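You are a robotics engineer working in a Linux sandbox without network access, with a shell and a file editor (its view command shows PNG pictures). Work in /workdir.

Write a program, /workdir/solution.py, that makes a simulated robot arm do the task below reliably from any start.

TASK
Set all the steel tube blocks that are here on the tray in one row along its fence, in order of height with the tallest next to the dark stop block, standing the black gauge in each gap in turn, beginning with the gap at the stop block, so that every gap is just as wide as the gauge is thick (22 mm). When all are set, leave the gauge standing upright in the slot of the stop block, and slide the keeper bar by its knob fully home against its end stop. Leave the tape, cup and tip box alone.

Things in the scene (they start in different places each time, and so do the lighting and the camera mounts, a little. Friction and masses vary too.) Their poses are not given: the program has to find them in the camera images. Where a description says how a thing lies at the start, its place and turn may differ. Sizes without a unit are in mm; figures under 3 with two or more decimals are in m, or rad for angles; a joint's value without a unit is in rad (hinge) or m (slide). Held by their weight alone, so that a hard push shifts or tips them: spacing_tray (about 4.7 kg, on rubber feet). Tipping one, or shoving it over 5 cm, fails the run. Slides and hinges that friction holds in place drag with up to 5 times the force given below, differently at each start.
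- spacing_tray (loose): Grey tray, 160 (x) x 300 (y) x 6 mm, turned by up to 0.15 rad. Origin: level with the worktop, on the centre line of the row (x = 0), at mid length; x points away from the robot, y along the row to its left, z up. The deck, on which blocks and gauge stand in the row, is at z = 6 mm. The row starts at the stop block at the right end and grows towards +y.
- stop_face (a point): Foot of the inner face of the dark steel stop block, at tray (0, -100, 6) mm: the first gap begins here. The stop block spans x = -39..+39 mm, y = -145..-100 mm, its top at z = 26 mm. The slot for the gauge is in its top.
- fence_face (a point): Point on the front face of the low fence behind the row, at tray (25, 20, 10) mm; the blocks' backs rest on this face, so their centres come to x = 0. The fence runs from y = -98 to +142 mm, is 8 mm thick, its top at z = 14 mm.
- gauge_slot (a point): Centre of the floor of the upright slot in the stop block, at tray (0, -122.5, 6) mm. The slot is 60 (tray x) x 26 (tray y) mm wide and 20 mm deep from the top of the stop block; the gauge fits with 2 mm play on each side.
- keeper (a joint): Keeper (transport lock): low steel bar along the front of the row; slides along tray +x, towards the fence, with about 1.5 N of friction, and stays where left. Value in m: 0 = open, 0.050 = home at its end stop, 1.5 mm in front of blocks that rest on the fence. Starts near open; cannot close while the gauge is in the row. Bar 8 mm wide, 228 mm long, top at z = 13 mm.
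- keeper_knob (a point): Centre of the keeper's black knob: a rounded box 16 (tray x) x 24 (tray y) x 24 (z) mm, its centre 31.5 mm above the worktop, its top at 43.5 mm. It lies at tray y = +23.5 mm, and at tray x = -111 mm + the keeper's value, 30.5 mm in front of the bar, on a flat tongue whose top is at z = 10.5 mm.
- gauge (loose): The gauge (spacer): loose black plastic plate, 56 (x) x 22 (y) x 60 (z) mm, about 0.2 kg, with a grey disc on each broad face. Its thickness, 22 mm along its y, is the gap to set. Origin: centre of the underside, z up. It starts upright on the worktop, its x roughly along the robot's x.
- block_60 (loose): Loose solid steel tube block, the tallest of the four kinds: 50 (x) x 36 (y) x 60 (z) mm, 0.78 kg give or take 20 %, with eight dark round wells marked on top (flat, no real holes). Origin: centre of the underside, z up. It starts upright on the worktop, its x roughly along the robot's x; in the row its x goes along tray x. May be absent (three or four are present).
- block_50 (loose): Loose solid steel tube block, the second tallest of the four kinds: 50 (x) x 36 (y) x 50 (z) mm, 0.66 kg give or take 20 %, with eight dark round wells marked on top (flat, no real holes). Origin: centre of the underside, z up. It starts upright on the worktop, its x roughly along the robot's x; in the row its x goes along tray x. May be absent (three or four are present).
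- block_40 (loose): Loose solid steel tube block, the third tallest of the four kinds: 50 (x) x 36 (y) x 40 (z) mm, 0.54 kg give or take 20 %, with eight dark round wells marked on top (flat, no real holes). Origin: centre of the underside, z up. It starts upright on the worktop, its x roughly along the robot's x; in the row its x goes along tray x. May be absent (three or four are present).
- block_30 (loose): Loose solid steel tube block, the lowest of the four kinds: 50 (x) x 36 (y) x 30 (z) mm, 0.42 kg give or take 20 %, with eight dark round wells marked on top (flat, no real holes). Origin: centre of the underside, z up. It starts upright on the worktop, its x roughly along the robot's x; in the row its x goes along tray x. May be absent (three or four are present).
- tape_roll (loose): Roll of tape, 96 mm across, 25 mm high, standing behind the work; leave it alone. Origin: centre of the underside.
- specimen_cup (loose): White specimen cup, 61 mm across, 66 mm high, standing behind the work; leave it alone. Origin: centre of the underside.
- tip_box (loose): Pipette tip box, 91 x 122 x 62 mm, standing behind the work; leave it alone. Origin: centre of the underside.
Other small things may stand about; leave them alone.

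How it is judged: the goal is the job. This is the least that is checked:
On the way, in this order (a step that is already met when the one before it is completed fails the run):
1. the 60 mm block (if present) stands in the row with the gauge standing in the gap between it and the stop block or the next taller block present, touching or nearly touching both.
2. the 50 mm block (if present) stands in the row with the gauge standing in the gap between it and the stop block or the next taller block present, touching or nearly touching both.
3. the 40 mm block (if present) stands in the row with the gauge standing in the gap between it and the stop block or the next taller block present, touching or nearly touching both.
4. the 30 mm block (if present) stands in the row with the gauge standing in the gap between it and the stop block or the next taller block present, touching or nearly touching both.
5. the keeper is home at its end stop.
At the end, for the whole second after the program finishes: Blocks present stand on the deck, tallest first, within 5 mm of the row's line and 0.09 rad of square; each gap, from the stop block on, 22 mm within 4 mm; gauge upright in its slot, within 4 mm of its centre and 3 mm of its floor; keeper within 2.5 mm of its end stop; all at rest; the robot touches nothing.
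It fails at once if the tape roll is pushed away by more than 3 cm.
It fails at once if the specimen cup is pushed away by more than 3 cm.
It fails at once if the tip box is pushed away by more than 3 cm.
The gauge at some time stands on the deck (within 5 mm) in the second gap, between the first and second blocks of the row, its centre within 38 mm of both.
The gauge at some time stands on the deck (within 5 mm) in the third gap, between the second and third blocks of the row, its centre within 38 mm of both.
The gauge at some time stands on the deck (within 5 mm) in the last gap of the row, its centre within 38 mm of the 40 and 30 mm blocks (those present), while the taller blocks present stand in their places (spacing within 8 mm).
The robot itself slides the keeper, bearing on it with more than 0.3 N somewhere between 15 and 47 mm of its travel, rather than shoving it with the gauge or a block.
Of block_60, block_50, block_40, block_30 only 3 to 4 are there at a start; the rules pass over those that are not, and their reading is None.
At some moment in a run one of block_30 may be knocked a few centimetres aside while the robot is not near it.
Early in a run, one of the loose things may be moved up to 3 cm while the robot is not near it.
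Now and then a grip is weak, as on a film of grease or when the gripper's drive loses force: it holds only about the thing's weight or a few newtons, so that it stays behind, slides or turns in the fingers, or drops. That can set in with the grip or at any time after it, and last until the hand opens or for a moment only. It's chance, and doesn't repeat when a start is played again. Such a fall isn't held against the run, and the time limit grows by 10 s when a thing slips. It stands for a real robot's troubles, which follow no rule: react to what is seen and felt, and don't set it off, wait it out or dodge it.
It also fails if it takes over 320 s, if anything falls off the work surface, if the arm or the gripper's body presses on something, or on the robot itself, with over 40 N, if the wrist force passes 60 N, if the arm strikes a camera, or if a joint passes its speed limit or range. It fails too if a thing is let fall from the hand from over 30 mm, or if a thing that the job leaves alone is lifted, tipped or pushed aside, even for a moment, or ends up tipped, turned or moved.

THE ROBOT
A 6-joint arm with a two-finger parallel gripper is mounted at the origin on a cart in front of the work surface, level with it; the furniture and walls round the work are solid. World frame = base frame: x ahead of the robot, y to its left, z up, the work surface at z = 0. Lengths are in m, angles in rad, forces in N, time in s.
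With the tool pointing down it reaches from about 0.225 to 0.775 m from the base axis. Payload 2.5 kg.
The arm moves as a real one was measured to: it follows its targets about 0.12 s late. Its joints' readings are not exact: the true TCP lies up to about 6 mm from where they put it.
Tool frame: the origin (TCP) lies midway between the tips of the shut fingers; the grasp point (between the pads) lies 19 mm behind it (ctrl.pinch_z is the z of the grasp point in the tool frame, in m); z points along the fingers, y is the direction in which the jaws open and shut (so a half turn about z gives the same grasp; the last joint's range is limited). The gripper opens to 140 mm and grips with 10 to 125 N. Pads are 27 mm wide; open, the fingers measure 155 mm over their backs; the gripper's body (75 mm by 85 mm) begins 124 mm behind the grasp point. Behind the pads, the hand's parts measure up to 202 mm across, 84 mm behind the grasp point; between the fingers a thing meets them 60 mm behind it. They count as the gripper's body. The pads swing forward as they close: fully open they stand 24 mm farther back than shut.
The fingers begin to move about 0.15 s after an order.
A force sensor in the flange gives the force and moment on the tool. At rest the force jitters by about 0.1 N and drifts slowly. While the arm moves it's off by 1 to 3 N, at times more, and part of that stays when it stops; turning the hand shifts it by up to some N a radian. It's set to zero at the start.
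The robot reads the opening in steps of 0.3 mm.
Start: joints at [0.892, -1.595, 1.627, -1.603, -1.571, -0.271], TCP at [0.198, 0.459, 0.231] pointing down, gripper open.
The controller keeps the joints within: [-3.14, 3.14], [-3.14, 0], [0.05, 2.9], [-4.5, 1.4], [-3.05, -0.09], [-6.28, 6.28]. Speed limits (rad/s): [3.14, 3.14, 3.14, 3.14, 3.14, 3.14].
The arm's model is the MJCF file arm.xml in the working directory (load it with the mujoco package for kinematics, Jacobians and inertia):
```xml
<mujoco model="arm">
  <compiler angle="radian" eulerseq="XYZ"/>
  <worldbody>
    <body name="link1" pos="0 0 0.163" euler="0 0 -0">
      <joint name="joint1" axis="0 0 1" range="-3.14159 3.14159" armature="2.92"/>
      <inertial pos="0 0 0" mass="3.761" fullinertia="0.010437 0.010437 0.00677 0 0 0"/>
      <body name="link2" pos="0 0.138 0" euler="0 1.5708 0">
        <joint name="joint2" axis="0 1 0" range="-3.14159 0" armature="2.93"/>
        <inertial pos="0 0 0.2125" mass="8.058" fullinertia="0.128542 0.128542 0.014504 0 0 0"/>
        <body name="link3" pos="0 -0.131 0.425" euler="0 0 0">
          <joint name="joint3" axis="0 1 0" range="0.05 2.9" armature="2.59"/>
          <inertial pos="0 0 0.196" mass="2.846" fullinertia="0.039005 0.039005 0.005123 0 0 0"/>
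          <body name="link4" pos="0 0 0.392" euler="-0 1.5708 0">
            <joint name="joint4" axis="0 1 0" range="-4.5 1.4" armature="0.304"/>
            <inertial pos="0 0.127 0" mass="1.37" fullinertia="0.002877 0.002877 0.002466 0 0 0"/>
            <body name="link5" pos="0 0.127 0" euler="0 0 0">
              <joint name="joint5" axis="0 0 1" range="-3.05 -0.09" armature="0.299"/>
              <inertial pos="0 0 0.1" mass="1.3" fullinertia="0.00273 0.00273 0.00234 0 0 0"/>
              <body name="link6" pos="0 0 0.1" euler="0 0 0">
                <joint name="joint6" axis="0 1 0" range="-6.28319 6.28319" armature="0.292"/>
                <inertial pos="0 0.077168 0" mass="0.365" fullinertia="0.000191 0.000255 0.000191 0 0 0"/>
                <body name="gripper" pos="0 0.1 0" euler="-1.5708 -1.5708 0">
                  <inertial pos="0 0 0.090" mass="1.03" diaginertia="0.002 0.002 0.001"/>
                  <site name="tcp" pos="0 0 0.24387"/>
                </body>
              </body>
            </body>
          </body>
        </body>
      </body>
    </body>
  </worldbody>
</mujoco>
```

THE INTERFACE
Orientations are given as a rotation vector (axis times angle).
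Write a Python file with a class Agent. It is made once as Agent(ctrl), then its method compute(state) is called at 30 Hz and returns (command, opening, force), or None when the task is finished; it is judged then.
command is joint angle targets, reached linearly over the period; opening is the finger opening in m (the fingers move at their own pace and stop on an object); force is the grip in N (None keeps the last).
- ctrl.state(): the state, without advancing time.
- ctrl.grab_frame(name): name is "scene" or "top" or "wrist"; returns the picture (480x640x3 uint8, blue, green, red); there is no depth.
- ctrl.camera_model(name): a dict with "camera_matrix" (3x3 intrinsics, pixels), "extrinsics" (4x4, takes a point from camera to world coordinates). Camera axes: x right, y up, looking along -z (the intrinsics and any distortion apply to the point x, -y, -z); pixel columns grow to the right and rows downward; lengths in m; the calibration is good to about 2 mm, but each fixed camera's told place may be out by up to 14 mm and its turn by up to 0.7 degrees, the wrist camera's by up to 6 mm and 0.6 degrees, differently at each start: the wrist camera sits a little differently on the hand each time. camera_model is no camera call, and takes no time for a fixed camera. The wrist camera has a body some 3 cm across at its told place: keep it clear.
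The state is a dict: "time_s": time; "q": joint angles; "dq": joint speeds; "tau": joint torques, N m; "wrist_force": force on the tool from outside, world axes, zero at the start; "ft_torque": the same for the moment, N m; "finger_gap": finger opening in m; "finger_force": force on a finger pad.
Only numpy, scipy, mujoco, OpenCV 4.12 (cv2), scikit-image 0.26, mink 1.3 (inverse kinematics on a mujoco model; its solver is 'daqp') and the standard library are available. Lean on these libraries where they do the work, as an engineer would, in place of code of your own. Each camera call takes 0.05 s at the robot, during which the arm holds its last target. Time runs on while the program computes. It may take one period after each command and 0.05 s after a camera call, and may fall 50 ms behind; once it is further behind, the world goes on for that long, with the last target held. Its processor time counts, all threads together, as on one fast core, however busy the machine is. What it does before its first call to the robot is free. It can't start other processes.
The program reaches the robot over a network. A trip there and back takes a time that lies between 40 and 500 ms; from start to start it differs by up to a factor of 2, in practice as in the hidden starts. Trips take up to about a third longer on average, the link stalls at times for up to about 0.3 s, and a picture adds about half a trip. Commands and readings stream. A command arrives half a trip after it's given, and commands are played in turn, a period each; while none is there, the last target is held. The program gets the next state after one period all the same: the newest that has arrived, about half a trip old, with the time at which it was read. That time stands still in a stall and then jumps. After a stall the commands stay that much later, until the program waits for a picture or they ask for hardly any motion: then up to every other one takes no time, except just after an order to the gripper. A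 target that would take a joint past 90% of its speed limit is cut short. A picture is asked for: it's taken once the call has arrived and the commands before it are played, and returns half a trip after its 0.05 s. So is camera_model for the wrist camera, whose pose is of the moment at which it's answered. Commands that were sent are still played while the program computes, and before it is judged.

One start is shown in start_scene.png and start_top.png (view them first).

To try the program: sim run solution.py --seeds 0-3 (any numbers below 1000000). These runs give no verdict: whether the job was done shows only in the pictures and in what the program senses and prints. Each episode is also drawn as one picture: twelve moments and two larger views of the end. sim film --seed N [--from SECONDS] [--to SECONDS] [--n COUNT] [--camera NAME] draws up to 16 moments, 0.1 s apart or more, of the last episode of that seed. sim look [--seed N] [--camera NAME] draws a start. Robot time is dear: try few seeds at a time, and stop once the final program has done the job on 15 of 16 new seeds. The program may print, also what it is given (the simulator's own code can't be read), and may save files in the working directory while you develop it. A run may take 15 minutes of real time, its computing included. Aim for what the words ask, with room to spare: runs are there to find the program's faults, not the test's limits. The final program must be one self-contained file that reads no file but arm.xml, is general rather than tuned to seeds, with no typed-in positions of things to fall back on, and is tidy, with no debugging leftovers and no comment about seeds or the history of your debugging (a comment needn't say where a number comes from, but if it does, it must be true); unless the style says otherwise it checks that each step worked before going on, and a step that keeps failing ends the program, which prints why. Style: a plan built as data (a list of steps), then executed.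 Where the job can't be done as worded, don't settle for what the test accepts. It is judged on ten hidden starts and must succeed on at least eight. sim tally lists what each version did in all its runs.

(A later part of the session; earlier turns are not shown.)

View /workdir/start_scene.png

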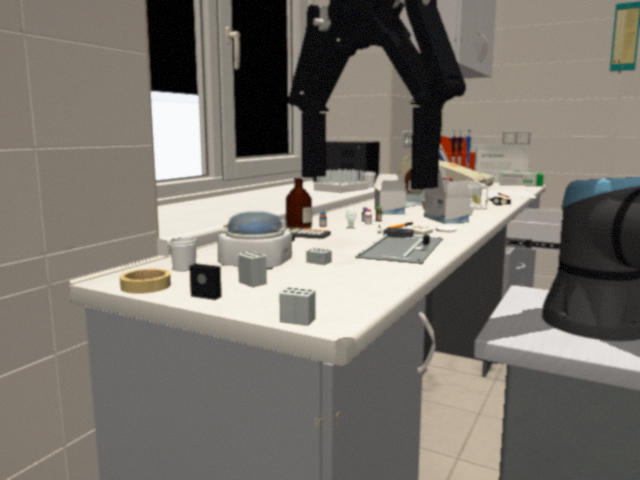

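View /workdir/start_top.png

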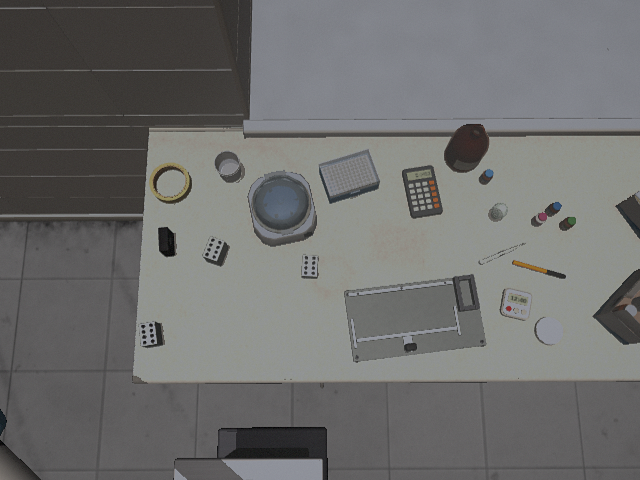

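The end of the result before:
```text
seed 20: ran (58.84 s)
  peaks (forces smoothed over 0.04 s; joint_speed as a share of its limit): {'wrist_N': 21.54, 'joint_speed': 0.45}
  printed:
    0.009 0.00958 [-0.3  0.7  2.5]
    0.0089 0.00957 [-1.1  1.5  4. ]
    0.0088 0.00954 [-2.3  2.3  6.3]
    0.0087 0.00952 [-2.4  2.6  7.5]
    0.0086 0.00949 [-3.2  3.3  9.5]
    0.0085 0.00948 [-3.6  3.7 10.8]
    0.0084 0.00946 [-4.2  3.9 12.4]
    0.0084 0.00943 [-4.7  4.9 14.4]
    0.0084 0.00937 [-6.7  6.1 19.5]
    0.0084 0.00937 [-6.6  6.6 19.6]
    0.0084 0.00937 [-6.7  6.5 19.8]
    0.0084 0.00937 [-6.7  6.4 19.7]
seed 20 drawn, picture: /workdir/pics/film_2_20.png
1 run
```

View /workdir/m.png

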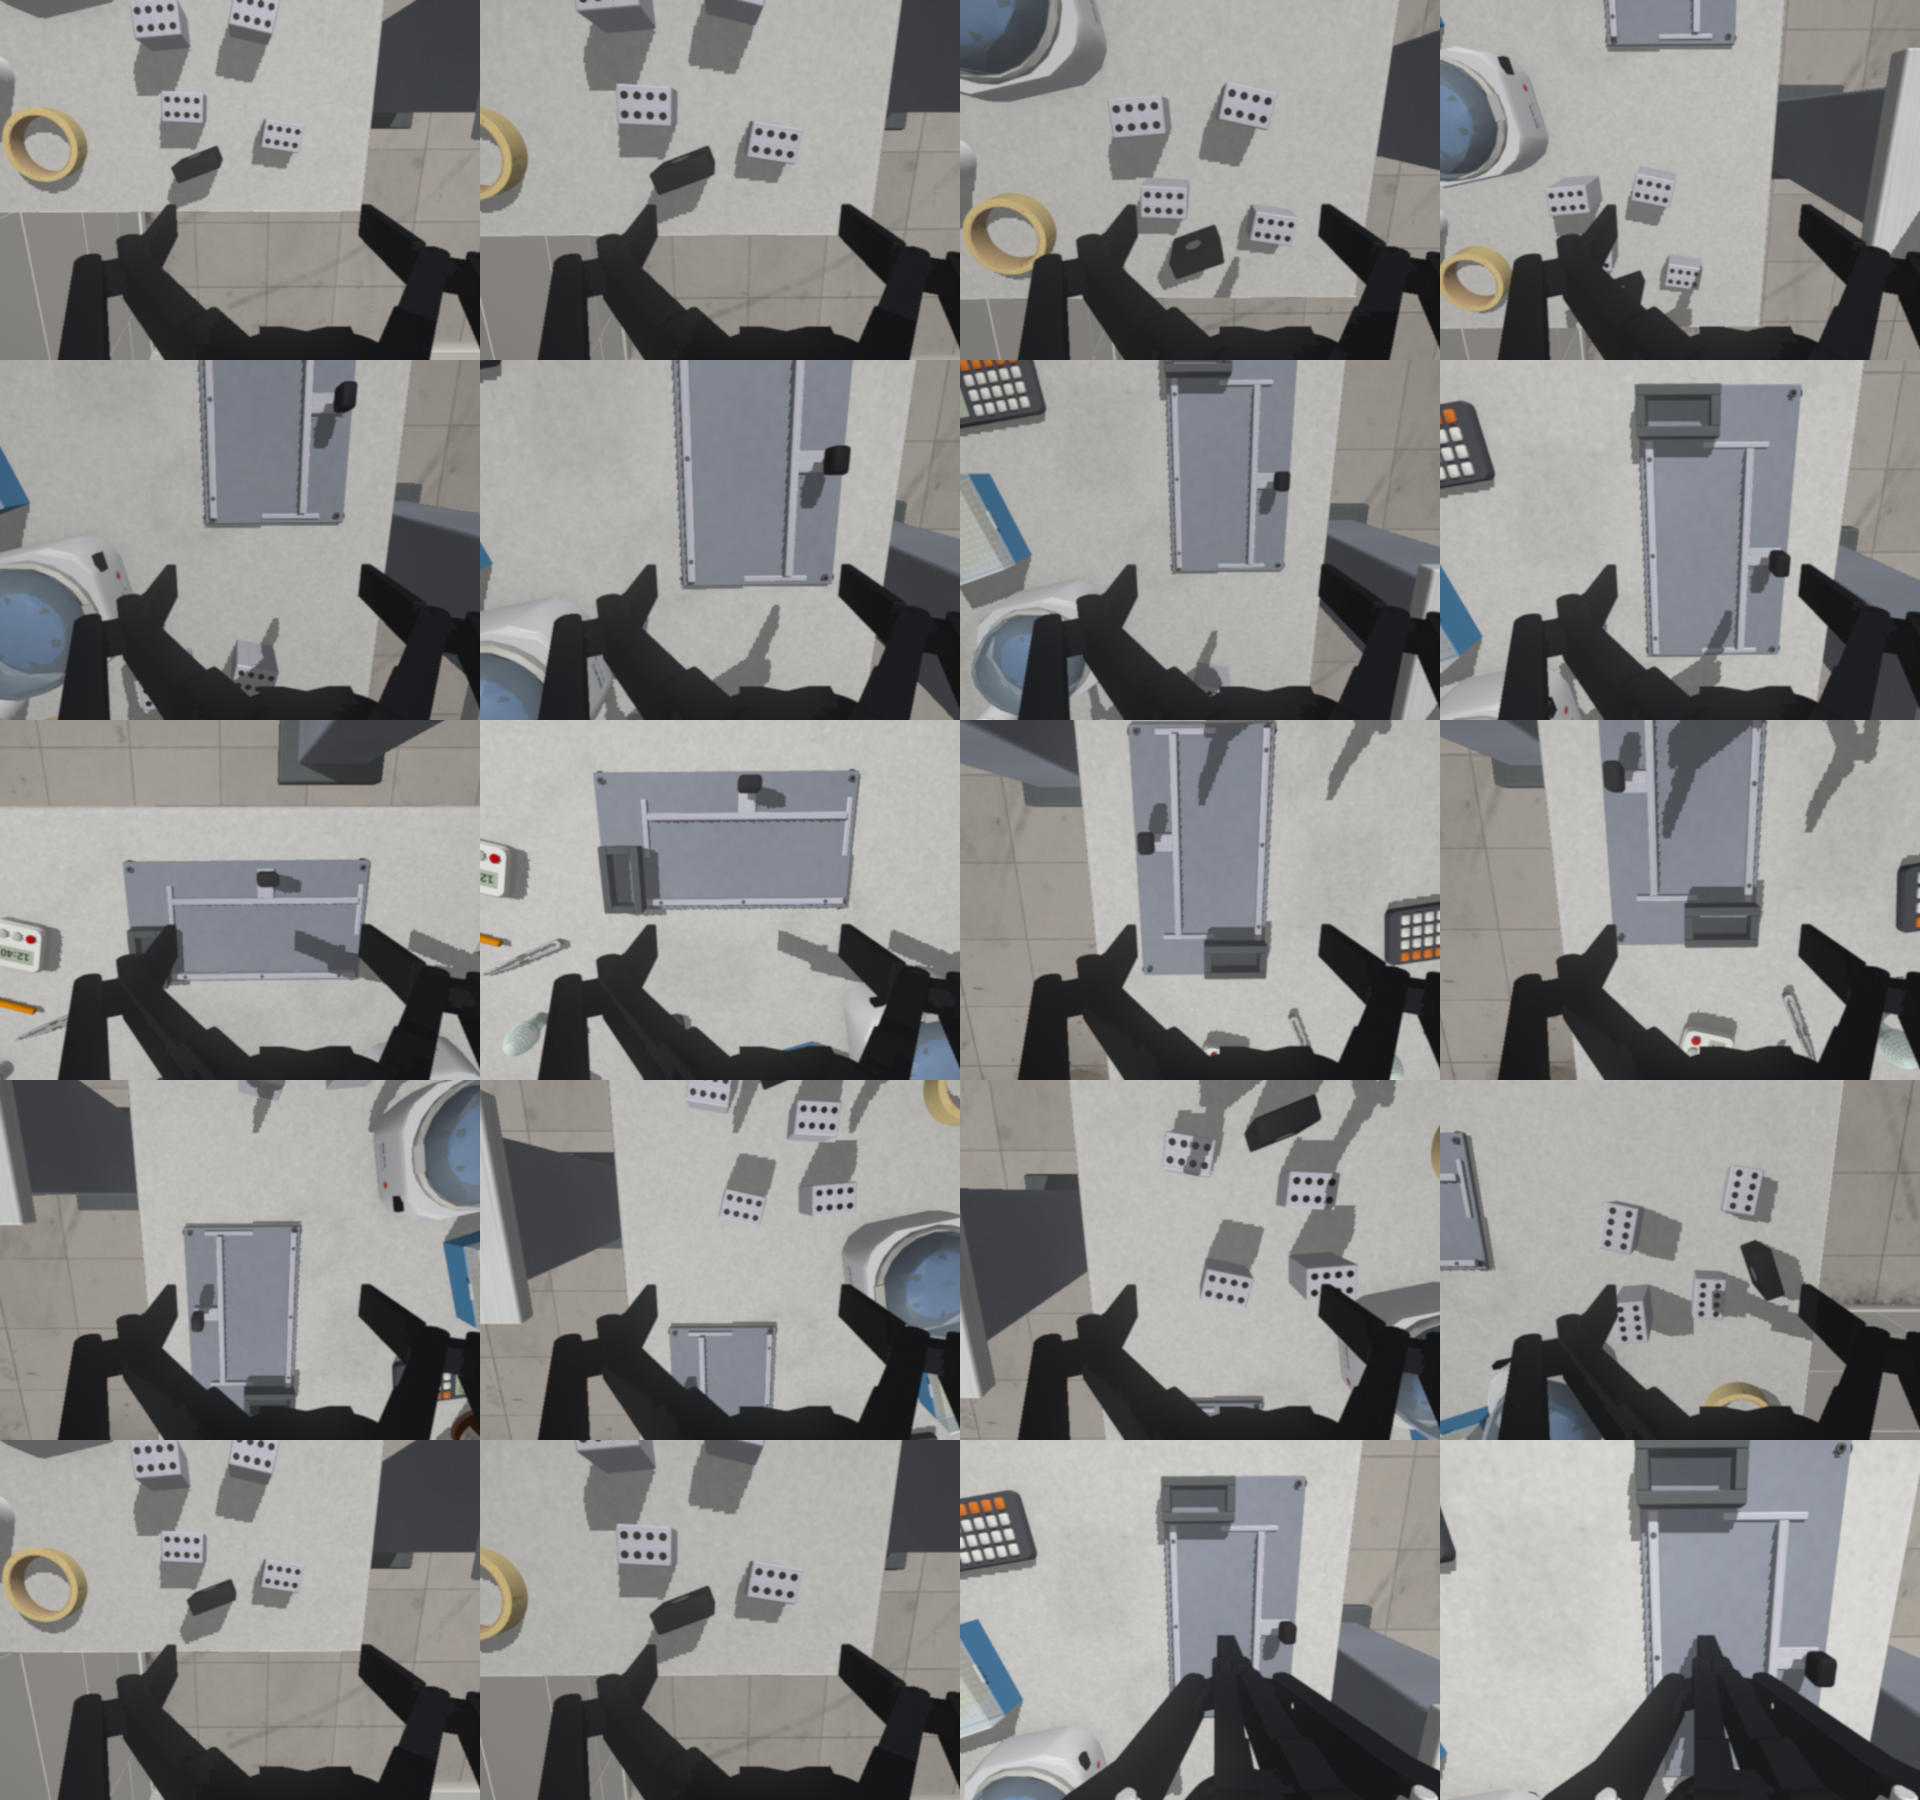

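```bash
cd /workdir; cat > dev/ba.py <<'E'
import cv2,numpy as np,pickle,glob,mujoco,sys
from scipy.optimize import least_squares
from scipy.spatial.transform import Rotation as Rot
from scipy import ndimage as ni
np.set_printoptions(suppress=True,precision=2,linewidth=150)
m=mujoco.MjModel.from_xml_path('arm.xml'); d=mujoco.MjData(m)
def fk(q):
    d.qpos[:]=q; mujoco.mj_kinematics(m,d); T=np.eye(4); T[:3,:3]=d.site_xmat[0].reshape(3,3); T[:3,3]=d.site_xpos[0]; return T
def se3(v):
    T=np.eye(4); T[:3,:3]=Rot.from_rotvec(v[3:]).as_matrix(); T[:3,3]=v[:3]; return T
def proj(K,E,P,k=0):
    c=(P-E[:3,3])@E[:3,:3]; n=np.c_[c[:,0],-c[:,1]]/-c[:,2:]; n=n*(1+k*(n**2).sum(1,keepdims=True)); return n*K[0,0]+K[:2,2]
def back(K,E,uv,z):
    n=(uv-K[:2,2])/K[0,0]; r=np.c_[n[:,0],-n[:,1],-np.ones(len(n))]@E[:3,:3].T; return E[:3,3]+r*((z-E[2,3])/r[:,2])[:,None]
def blobs(im,s,th):
    g=np.log(cv2.cvtColor(im,cv2.COLOR_BGR2GRAY).astype(np.float32)+20); g=cv2.GaussianBlur(g,(0,0),s)
    xx=cv2.Sobel(g,-1,2,0)/4; yy=cv2.Sobel(g,-1,0,2)/4; xy=cv2.Sobel(g,-1,1,1)/4
    r=((xx+yy)/2-np.sqrt(((xx-yy)/2)**2+xy**2))*s*s
    L=xx+yy
    y,x=np.nonzero((r==cv2.dilate(r,np.ones((5,5))))&(r>th)); ok=(x>5)&(x<634)&(y>5)&(y<474); x,y=x[ok],y[ok]
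    out=[]
    for a,b in zip(x,y):
        p=np.array([a,b],float)
        for it in range(3):
            w=cv2.getRectSubPix(L,(3,3),tuple(p)); G=np.array([w[1,2]-w[1,0],w[2,1]-w[0,1]])/2
            h=(w[2,2]+w[0,0]-w[0,2]-w[2,0])/4;H=np.array([[w[1,2]+w[1,0]-2*w[1,1],h],[h,w[2,1]+w[0,1]-2*w[1,1]]])
            p-=np.clip(np.linalg.solve(H,G),-1,1)
        out.append([*p,r[b,a]])
    return np.array(out)
if __name__=='__main__':
  R=[x for x in pickle.load(open(glob.glob(f'data/{sys.argv[1]}*')[0],'rb')) if x['n']=='wrist']
  K=R[0]['cm']['camera_matrix']; X=np.linalg.inv(R[0]['T'])@R[0]['cm']['extrinsics']; print(K,X*1000)
  for x in R:
    x['b']=blobs(x['im'],2.2,.02); v=x['im'].copy()
    for b in x['b']: cv2.circle(v,(round(b[0]),round(b[1])),5,(0,0,255) if b[2]>.06 else (0,255,0))
    x['v']=v
  cv2.imwrite('m.png',np.vstack([np.hstack([R[i]['v'] for i in j]) for j in ((2,5,7),(9,10,14))]))
  for i,z in((2,.045),(7,.01),(9,.01)):
    x=R[i];print(i);print(np.c_[x['b'][:,:2],x['b'][:,2]*100,back(K,x['T']@X,x['b'][:,:2],z)[:,:2]*1000])
E
python dev/ba.py ex2
```

View /workdir/m.png

```text
[[366.19   0.   320.14]
 [  0.   366.19 239.49]
 [  0.     0.     1.  ]] [[   0.48  970.42  241.44   80.59]
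 [1000.     -0.39   -0.4   -21.22]
 [  -0.3   241.44 -970.42 -223.21]
 [   0.      0.      0.   1000.  ]]
2
[[579.37  63.63   8.89 339.84 -38.21]
 [ 98.9   62.81   2.63 675.79 -38.56]
 [114.55  72.18   2.82 665.67 -32.51]
 [ 77.59  84.19   3.11 692.9  -24.62]
 [185.84  89.08   3.08 616.55 -21.43]
 [ 92.43  94.47   2.97 683.41 -17.8 ]
 [ 51.98  95.27   2.99 712.33 -17.25]
 [ 22.89  97.39   2.18 733.34 -15.82]
 [163.42 110.08   2.59 633.92  -7.29]
 [350.33 118.85   4.05 499.3   -1.34]
 [362.34 123.8   19.03 490.51   2.07]
 [378.29 127.38  20.05 478.84   4.55]
 [347.27 129.92   2.73 501.37   6.34]
 [394.28 130.93  20.69 467.09   7.03]
 [272.   131.89   4.13 556.26   7.74]
 [410.17 134.63  21.39 455.34   9.62]
 [258.52 140.59  18.22 566.35  13.88]
 [341.   140.02   2.34 505.84  13.44]
 [241.46 141.61  17.84 578.89  14.61]
 [207.51 144.44  17.56 603.96  16.63]
 [224.93 143.93  17.73 591.13  16.26]
 [336.39 150.4    2.61 509.14  20.84]
 [356.75 148.29  21.54 494.15  19.32]
 [372.53 151.7   21.83 482.43  21.76]
 [388.21 155.14  22.62 470.73  24.24]
 [403.96 158.59  23.26 458.92  26.73]
 [331.55 163.66   2.43 512.63  30.44]
 [261.56 166.04  19.53 564.81  32.2 ]
 [244.94 167.51  19.44 577.26  33.28]
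 [228.27 168.98  19.71 589.76  34.37]
 [211.67 170.29  19.28 602.23  35.34]
 [390.67 170.47   4.42 468.38  35.41]
 [327.23 173.09   2.93 515.81  37.37]
 [204.94 185.45   5.32 608.12  46.6 ]
 [274.09 185.22   2.66 555.9   46.41]
 [383.57 190.95   2.79 473.04  50.69]
 [201.06 194.69   3.31 611.59  53.58]
 [270.3  194.     2.19 558.97  53.04]
 [379.11 200.16   2.4  476.15  57.7 ]
 [558.   205.25   9.58 339.09  61.55]
 [199.86 206.23   2.35 613.2   62.42]
 [266.   206.22   2.5  562.57  62.39]
 [321.47 209.12   6.15 520.1   64.62]
 [333.76 212.71   3.39 510.65  67.4 ]
 [373.74 212.02   3.07 479.91  66.85]
 [587.65 212.05   2.12 315.47  66.81]
 [200.97 215.13   2.04 612.89  69.33]
 [262.08 215.57   2.88 565.84  69.65]
 [349.85 215.69   3.2  498.22  69.72]
 [362.88 218.78   3.35 488.11  72.13]
 [369.27 218.45   5.17 483.19  71.87]
 [202.14 224.42   3.31 612.55  76.63]
 [258.36 224.2    2.33 568.98  76.43]
 [254.3  233.28   4.37 572.44  83.65]
 [552.8  233.35   3.09 339.68  83.62]
 [205.61 236.7    5.06 610.59  86.41]
 [ 18.3  236.69   2.5  756.92  86.47]
 [230.32 236.64   3.15 591.28  86.36]
 [ 16.27 251.15   4.13 760.85  98.2 ]
 [249.29 259.27  24.44 577.32 104.82]
 [263.92 259.98  25.47 565.73 105.41]
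 [278.62 260.59  25.54 554.07 105.91]
 [293.22 261.19  24.38 542.49 106.4 ]
 [224.27 275.32  10.12 598.02 118.28]
 [491.86 274.81   8.65 383.32 117.77]
 [484.69 275.18  19.82 389.04 118.08]
 [ 13.06 274.86   4.1  767.36 117.95]
 [230.53 275.33  10.69 592.99 118.28]
 [249.3  279.61  25.45 578.1  121.92]
 [263.68 280.25  25.96 566.54 122.46]
 [ 37.04 280.75   2.38 749.07 122.95]
 [278.15 280.86  25.67 554.91 122.98]
 [390.   280.     3.84 464.84 122.21]
 [292.62 281.48  24.75 543.27 123.5 ]
 [ 25.57 287.61   2.27 759.44 128.84]
 [ 49.11 290.48   2.46 740.84 131.32]
 [ 81.99 289.95   3.51 714.12 130.84]
 [ 21.07 293.36   2.1  764.06 133.82]
 [400.62 293.72  26.77 455.65 134.02]
 [292.   293.41   2.55 543.95 133.78]
 [414.06 295.64  27.79 444.63 135.69]
 [376.55 297.83   2.35 475.09 137.61]
 [427.47 297.55  27.48 433.59 137.36]
 [ 27.   298.28   2.33 760.07 138.11]
 [440.88 299.54  29.64 422.52 139.1 ]
 [289.75 300.15   2.77 545.89 139.68]
 [ 18.04 302.04   3.88 768.03 141.41]
 [337.35 302.77  14.01 507.   141.96]
 [232.92 311.     3.09 592.84 149.29]
 [283.62 310.26   5.08 551.11 148.61]
 [179.21 315.     3.21 637.36 152.88]
 [396.57 312.15  26.26 458.13 150.27]
 [480.71 312.69  15.5  388.76 150.73]
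 [409.76 314.05  27.28 447.16 151.96]
 [233.09 315.22   3.99 592.92 153.06]
 [372.58 315.51   2.27 477.78 153.28]
 [423.09 315.97  28.02 436.05 153.68]
 [343.63 317.59   2.49 501.65 155.16]
 [436.33 317.81  28.11 424.98 155.33]
 [157.78 320.55  13.15 655.57 157.87]
 [287.82 320.41   9.78 547.85 157.72]
 [563.67 324.24   6.24 318.71 161.11]
 [420.72 327.69   4.53 437.29 164.29]
 [576.31 331.01   4.12 307.16 167.29]
 [371.75 330.12   5.85 478.01 166.53]
 [557.44 332.45   2.69 322.71 168.61]
 [589.67 334.32   4.41 295.46 170.32]
 [389.65 333.67   3.8  462.92 169.78]
 [416.17 335.41   5.17 440.63 171.38]
 [408.2  335.78   2.18 447.29 171.72]
 [595.44 338.16   9.1  289.98 173.88]
 [625.29 338.39  17.18 264.88 174.08]
 [119.1  340.74   5.72 690.06 176.4 ]
 [131.12 341.66  13.55 680.06 177.25]
 [107.54 344.61   2.16 700.28 180.01]
 [368.36 345.01   6.09 480.39 180.31]
 [609.47 347.07   2.65 276.61 182.18]
 [101.78 348.96   9.32 705.72 184.1 ]
 [348.37 348.04  13.98 497.2  183.17]
 [365.42 348.67   2.09 482.77 183.75]
 [272.59 350.78   2.11 561.33 185.77]
 [626.65 351.78   2.49 261.19 186.62]
 [281.36 351.41   4.03 553.92 186.36]
 [269.95 357.84   2.16 563.79 192.47]
 [368.59 357.51   2.17 479.81 192.12]
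 [ 98.99 359.49   2.32 709.53 194.08]
 [ 97.32 369.65   2.87 712.38 203.87]
 [289.56 368.37   8.8  547.28 202.59]
 [368.25 367.58   3.42 479.79 201.8 ]
 [532.75 366.73   2.   338.81 200.94]
 [ 63.68 367.92   3.53 740.98 202.21]
 [265.73 368.84   3.19 567.75 203.05]
 [316.82 368.95   3.26 523.9  203.14]
 [ 73.04 368.9    2.41 733.11 203.15]
 [ 81.44 368.87   2.04 725.9  203.12]
 [352.06 372.22   2.49 493.58 206.31]
 [542.73 368.     2.36 330.07 202.17]
 [300.26 374.39   2.14 538.18 208.44]
 [267.01 374.92   2.29 566.85 208.97]
 [286.42 378.69   2.91 550.2  212.67]
 [272.7  383.18   6.08 562.2  217.1 ]
 [594.8  380.     2.86 283.25 213.88]
 [357.95 391.3    2.73 488.03 225.18]
 [357.95 391.32   3.14 488.03 225.19]
 [167.32 397.73   5.78 655.07 231.7 ]
 [614.88 398.61   3.09 262.24 232.49]
 [ 92.65 398.86   2.45 720.73 232.87]
 [257.95 400.2    2.74 575.69 234.19]
 [459.98 398.64   2.07 398.26 232.56]
 [ 41.09 400.78   2.45 766.33 234.83]
 [365.44 399.84   2.61 481.23 233.8 ]
 [ 31.15 400.85   3.58 775.08 234.9 ]
 [527.17 411.4   11.28 337.47 245.62]
 [284.1  411.64   8.14 552.98 245.91]
 [284.07 411.57   8.41 553.01 245.84]
 [140.6  417.73   3.21 680.93 252.27]
 [581.35 417.21   3.6  288.38 251.64]
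 [296.21 419.53   2.96 542.37 254.13]
 [527.32 423.06   3.17 335.67 257.79]
 [523.   433.81   3.41 338.   269.2 ]
 [375.04 437.68   2.7  471.34 273.39]
 [435.79 437.75   3.45 416.37 273.45]
 [141.57 437.53   3.47 682.53 273.27]
 [348.73 437.89  11.95 495.15 273.62]
 [464.67 437.83  15.07 390.22 273.53]
 [323.08 443.5    3.14 518.34 279.69]
 [513.64 442.01   2.16 345.31 278.04]
 [483.4  450.56   2.72 371.77 287.39]
 [142.54 457.42   3.46 684.19 295.03]]
7
[[ 565.95   16.05    4.4   315.05 -472.68]
 [ 617.07   16.36    2.28  278.38 -472.51]
 [ 262.17   34.84    7.49  533.15 -460.38]
 ...
 [ 186.67  467.06    2.09  621.23  -78.73]
 [ 167.74  466.54    6.62  639.64  -79.35]
 [ 149.46  472.01    6.8   658.21  -72.82]]
9
[[ 495.91   66.42    7.75  372.59 -173.65]
 [ 159.3    68.92    6.45  374.68 -456.28]
 [ 152.86   71.97    2.17  377.05 -461.95]
 [ 349.03   75.5     7.66  379.72 -296.77]
 [ 371.9    75.91   10.57  380.03 -277.47]
 [ 505.08   74.92    3.85  379.19 -165.15]
 [ 496.31   77.17   16.26  380.96 -172.34]
 [ 159.23   79.7     9.49  383.1  -457.23]
 [ 345.9    82.39    2.88  385.13 -299.32]
 [ 164.37   82.57    6.17  385.36 -453.12]
 [ 372.69   89.66    5.88  390.88 -276.41]
 [ 347.65   93.85   11.8   394.24 -297.66]
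 [ 391.1    94.63    3.    394.85 -260.56]
 [ 367.18   94.32    4.9   394.6  -280.99]
 [ 357.17   94.49    2.49  394.75 -289.53]
 [ 401.33   99.74    3.87  398.95 -251.6 ]
 [ 404.06  103.04    4.38  401.61 -249.11]
 [ 359.56  103.54    4.86  402.03 -287.29]
 [ 369.85  110.49    4.83  407.68 -278.27]
 [ 222.71  111.63    2.31  408.68 -405.18]
 [ 403.57  112.83    6.01  409.58 -249.1 ]
 [ 384.53  114.34    4.55  410.83 -265.48]
 [ 391.42  114.31    3.08  410.8  -259.53]
 [ 484.99  118.27    4.03  414.01 -178.3 ]
 [ 340.81  119.85    3.62  415.38 -303.2 ]
 [ 368.6   119.48    4.73  415.06 -279.11]
 [ 223.3   120.39    5.21  415.88 -405.13]
 [ 418.48  133.46    3.17  426.69 -235.1 ]
 [ 430.34  133.44    3.53  426.67 -224.73]
 [ 442.37  133.41    3.45  426.64 -214.21]
 [ 464.59  133.23    3.02  426.48 -194.78]
 [ 476.36  133.12    3.51  426.38 -184.5 ]
 [ 484.6   132.79    4.8   426.1  -177.32]
 [ 224.34  135.85    6.78  428.79 -405.04]
 [ 237.11  134.89    2.79  427.97 -393.81]
 [ 283.3   134.55    2.48  427.67 -353.37]
 [ 317.56  134.37    2.97  427.5  -323.38]
 [ 329.32  134.35    3.1   427.48 -313.09]
 [ 341.31  134.32    3.28  427.45 -302.59]
 [ 351.61  134.08    2.33  427.24 -293.58]
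 [ 363.41  134.08    3.19  427.24 -283.26]
 [ 375.5   134.01    3.13  427.17 -272.68]
 [ 384.32  133.71    2.9   426.92 -264.98]
 [ 396.54  133.68    3.17  426.89 -254.28]
 [ 409.51  133.71    2.84  426.91 -242.93]
 [ 454.3   133.43    3.47  426.65 -203.77]
 [ 250.37  134.9     2.59  427.98 -382.2 ]
 [ 262.45  134.93    3.02  428.   -371.62]
 [ 274.44  134.88    3.28  427.95 -361.12]
 [ 295.86  134.53    2.68  427.65 -342.37]
 [ 308.68  134.61    3.14  427.71 -331.15]
 [ 212.36  170.44    9.79  458.62 -417.63]
 [ 159.31  171.48    7.78  459.56 -465.23]
 [ 197.74  169.56    2.77  457.85 -430.66]
 [ 167.03  175.      3.15  462.67 -458.63]
 [ 229.45  175.64    3.2   463.21 -402.6 ]
 [  59.56  178.71    4.66  466.01 -555.71]
 [ 234.1   179.16    5.23  466.34 -398.6 ]
 [  15.92  182.35   16.34  469.28 -595.64]
 [ 171.41  181.87    5.89  468.78 -455.29]
 [   5.58  180.92    6.98  468.01 -604.7 ]
 [ 495.1   183.58    3.03  470.19 -163.03]
 [  23.08  186.2    17.22  472.74 -589.85]
 [  61.72  186.72    3.42  473.18 -554.98]
 [  17.06  186.56   11.84  473.06 -595.36]
 [  62.8   197.35    4.53  482.82 -555.63]
 [  13.47  208.73    9.36  493.31 -602.69]
 [  61.34  207.46    4.06  492.12 -558.54]
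 [  13.48  215.18    7.14  499.32 -603.89]
 [  60.76  220.07    4.01  503.89 -561.08]
 [  59.4   230.35    5.17  513.63 -564.01]
 [  31.89  233.42    2.58  516.58 -590.19]
 [  41.47  229.      2.27  512.35 -580.47]
 [ 236.94  234.89    5.8   517.9  -398.85]
 [  55.28  235.01    4.39  518.09 -568.62]
 [  49.72  236.13    2.72  519.17 -574.01]
 [ 460.24  241.47    4.33  524.16 -189.51]
 [ 350.7   242.37    4.17  525.08 -292.37]
 [ 486.46  241.61    6.25  524.29 -164.88]
 [ 201.08  245.16    2.08  527.85 -433.14]
 [ 177.77  244.92    5.01  527.63 -455.05]
 [ 351.71  245.92    2.24  528.54 -291.34]
 [ 440.62  247.16    2.55  529.71 -207.5 ]
 [ 460.08  247.81    4.71  530.33 -189.09]
 [ 304.09  248.67    2.42  531.23 -336.22]
 [ 335.2   248.33    2.38  530.89 -306.86]
 [ 366.68  247.98    2.4   530.54 -277.18]
 [ 488.38  247.      3.31  529.53 -162.48]
 [ 218.37  250.05    6.57  532.62 -417.18]
 [ 398.1   247.95    2.92  530.5  -247.54]
 [ 408.6   247.76    3.05  530.31 -237.65]
 [ 236.31  249.92    3.03  532.48 -400.23]
 [ 273.21  248.93    2.88  531.51 -365.36]
 [ 377.49  248.02    3.19  530.57 -266.98]
 [ 387.21  247.92    2.7   530.47 -257.82]
 [ 418.4   248.22    2.97  530.75 -228.38]
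 [ 429.53  248.17    3.52  530.7  -217.88]
 [ 449.53  247.99    2.71  530.52 -199.03]
 [ 293.46  248.72    2.37  531.29 -346.25]
 [ 325.08  248.85    2.69  531.41 -316.41]
 [ 478.3   249.6     6.78  532.08 -171.72]
 [ 175.33  254.77    2.45  537.27 -458.26]
 [ 168.72  254.58    8.8   537.09 -464.51]
 [ 216.    255.      4.41  537.49 -419.75]
 [ 244.95  256.19    5.68  538.66 -392.38]
 [ 229.87  257.64    2.07  540.09 -406.76]
 [ 240.89  257.46    2.99  539.91 -396.29]
 [ 491.8   274.88    9.6   557.28 -156.11]
 [ 224.15  275.4    10.97  557.9  -413.31]
 [ 484.82  274.88   18.75  557.28 -162.82]
 [ 231.    275.5    14.89  558.   -406.73]
 [ 407.51  284.53    2.31  567.17 -236.54]
 [ 551.05  282.55    6.59  565.08  -97.97]
 [ 400.3   283.45    4.91  566.06 -243.57]
 [ 561.3   285.69    2.16  568.3   -87.54]
 [  12.96  288.68    3.19  571.59 -618.96]
 [ 569.48  289.41    2.34  572.15  -78.99]
 [ 423.65  291.44    2.66  574.3  -220.44]
 [ 433.27  295.3     2.13  578.31 -210.78]
 [ 107.22  293.88    5.61  576.95 -528.32]
 [ 584.82  296.36    2.76  579.37  -62.83]
 [  26.    297.     11.15  580.24 -608.  ]
 [  38.06  297.48    5.74  580.74 -596.33]
 [  96.2   299.39    3.73  582.71 -539.89]
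 [ 117.4   300.      5.84  583.35 -519.27]
 [ 594.68  300.09    2.37  583.28  -52.5 ]
 [ 110.89  302.      3.21  585.46 -525.92]
 [ 459.7   302.29    5.85  585.64 -184.33]
 [ 399.24  304.22    6.01  587.71 -243.46]
 [  82.35  305.57    2.22  589.24 -554.45]
 [ 539.59  307.6     2.08  591.23 -105.24]
 [ 615.45  308.31    4.17  591.96  -30.47]
 [ 101.35  307.7     2.53  591.49 -536.13]
 [ 406.91  307.68    2.    591.36 -235.72]
 [ 633.85  311.09    3.03  594.92  -11.75]
 [  57.62  313.85    3.1   598.07 -580.24]
 [  67.73  311.82    3.56  595.89 -569.9 ]
 [ 176.45  314.24    3.07  598.45 -462.96]
 [ 415.9   311.57    3.1   595.51 -226.61]
 [ 480.26  312.56   11.57  596.54 -163.03]
 [ 566.45  312.26    2.63  596.2   -78.01]
 [ 233.4   314.25    7.11  598.44 -406.71]
 [ 574.49  315.89    2.36  600.08  -69.43]
 [  52.08  316.28    2.69  600.67 -586.16]
 [  77.06  317.74    3.58  602.24 -561.71]
 [ 157.8   320.63   14.02  605.34 -482.12]
 [  55.54  324.43    4.48  609.49 -584.27]
 [  63.    321.92    2.13  606.77 -576.39]
 [ 563.05  323.57    6.42  608.39  -79.41]
 [ 581.29  331.01    4.97  616.52  -59.86]
 [  23.51  332.46    2.44  618.29 -617.85]
 [  45.5   329.87    2.82  615.44 -595.34]
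 [ 443.44  330.71    6.38  616.23 -197.76]
 [ 562.16  335.      2.28  620.92  -78.29]
 [  28.83  335.2     2.2   621.31 -613.11]
 [   7.65  338.28    2.97  624.73 -635.04]
 [  21.27  337.07    2.48  623.38 -621.09]
 [ 595.92  338.68    8.93  624.98  -43.68]
 [ 465.86  337.48    2.74  623.69 -174.62]
 [ 624.95  338.66   13.45  624.96  -14.48]
 [ 112.45  342.35    4.13  629.22 -530.37]
 [ 131.08  341.7    14.88  628.49 -511.5 ]
 [ 488.96  343.4     2.72  630.28 -150.67]
 [ 511.4   345.57    2.74  632.71 -127.71]
 [ 101.81  348.87   10.32  636.55 -542.13]
 [ 599.86  351.6     3.1   639.47  -37.03]
 [ 522.55  373.17   18.92  664.32 -112.22]
 [ 533.21  378.48    2.52  670.55 -100.33]
 [ 527.06  379.43   17.86  671.67 -106.55]
 [ 620.01  382.74    2.67  675.56   -9.41]
 [  81.95  392.03    4.39  686.81 -570.11]
 [  93.89  391.96    2.51  686.72 -557.62]
 [ 266.83  395.23    7.83  690.61 -376.89]
 [ 275.98  396.58    2.52  692.24 -367.34]
 [ 254.4   395.62    2.16  691.09 -389.94]
 [ 167.44  397.58    4.48  693.48 -481.38]
 [ 278.4   400.42    4.08  696.9  -364.93]
 [  91.52  404.98    2.67  702.53 -562.46]
 [ 584.44  402.58    4.82  699.46  -42.21]
 [ 617.02  403.      4.06  699.96   -7.73]
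 [  69.99  404.15    3.06  701.52 -585.03]
 [ 269.46  408.47    2.72  706.77 -374.67]
 [ 285.64  411.57    8.64  710.6  -357.62]
 [  67.17  410.75    2.42  709.64 -589.36]
 [ 527.28  411.75   15.24  710.77 -100.96]
 [ 140.94  413.04    6.31  712.46 -511.45]
 [ 438.19  436.93    2.26  742.61 -193.11]
 [ 375.74  437.79    3.03  743.74 -260.71]
 [ 464.81  437.63   12.98  743.51 -164.19]
 [ 348.98  437.95   14.71  743.95 -289.7 ]
 [ 593.85  441.52    2.5   748.52  -23.4 ]
 [ 490.69  453.03    2.55  763.62 -133.86]
 [ 143.17  468.02    2.36  783.75 -517.36]]
```

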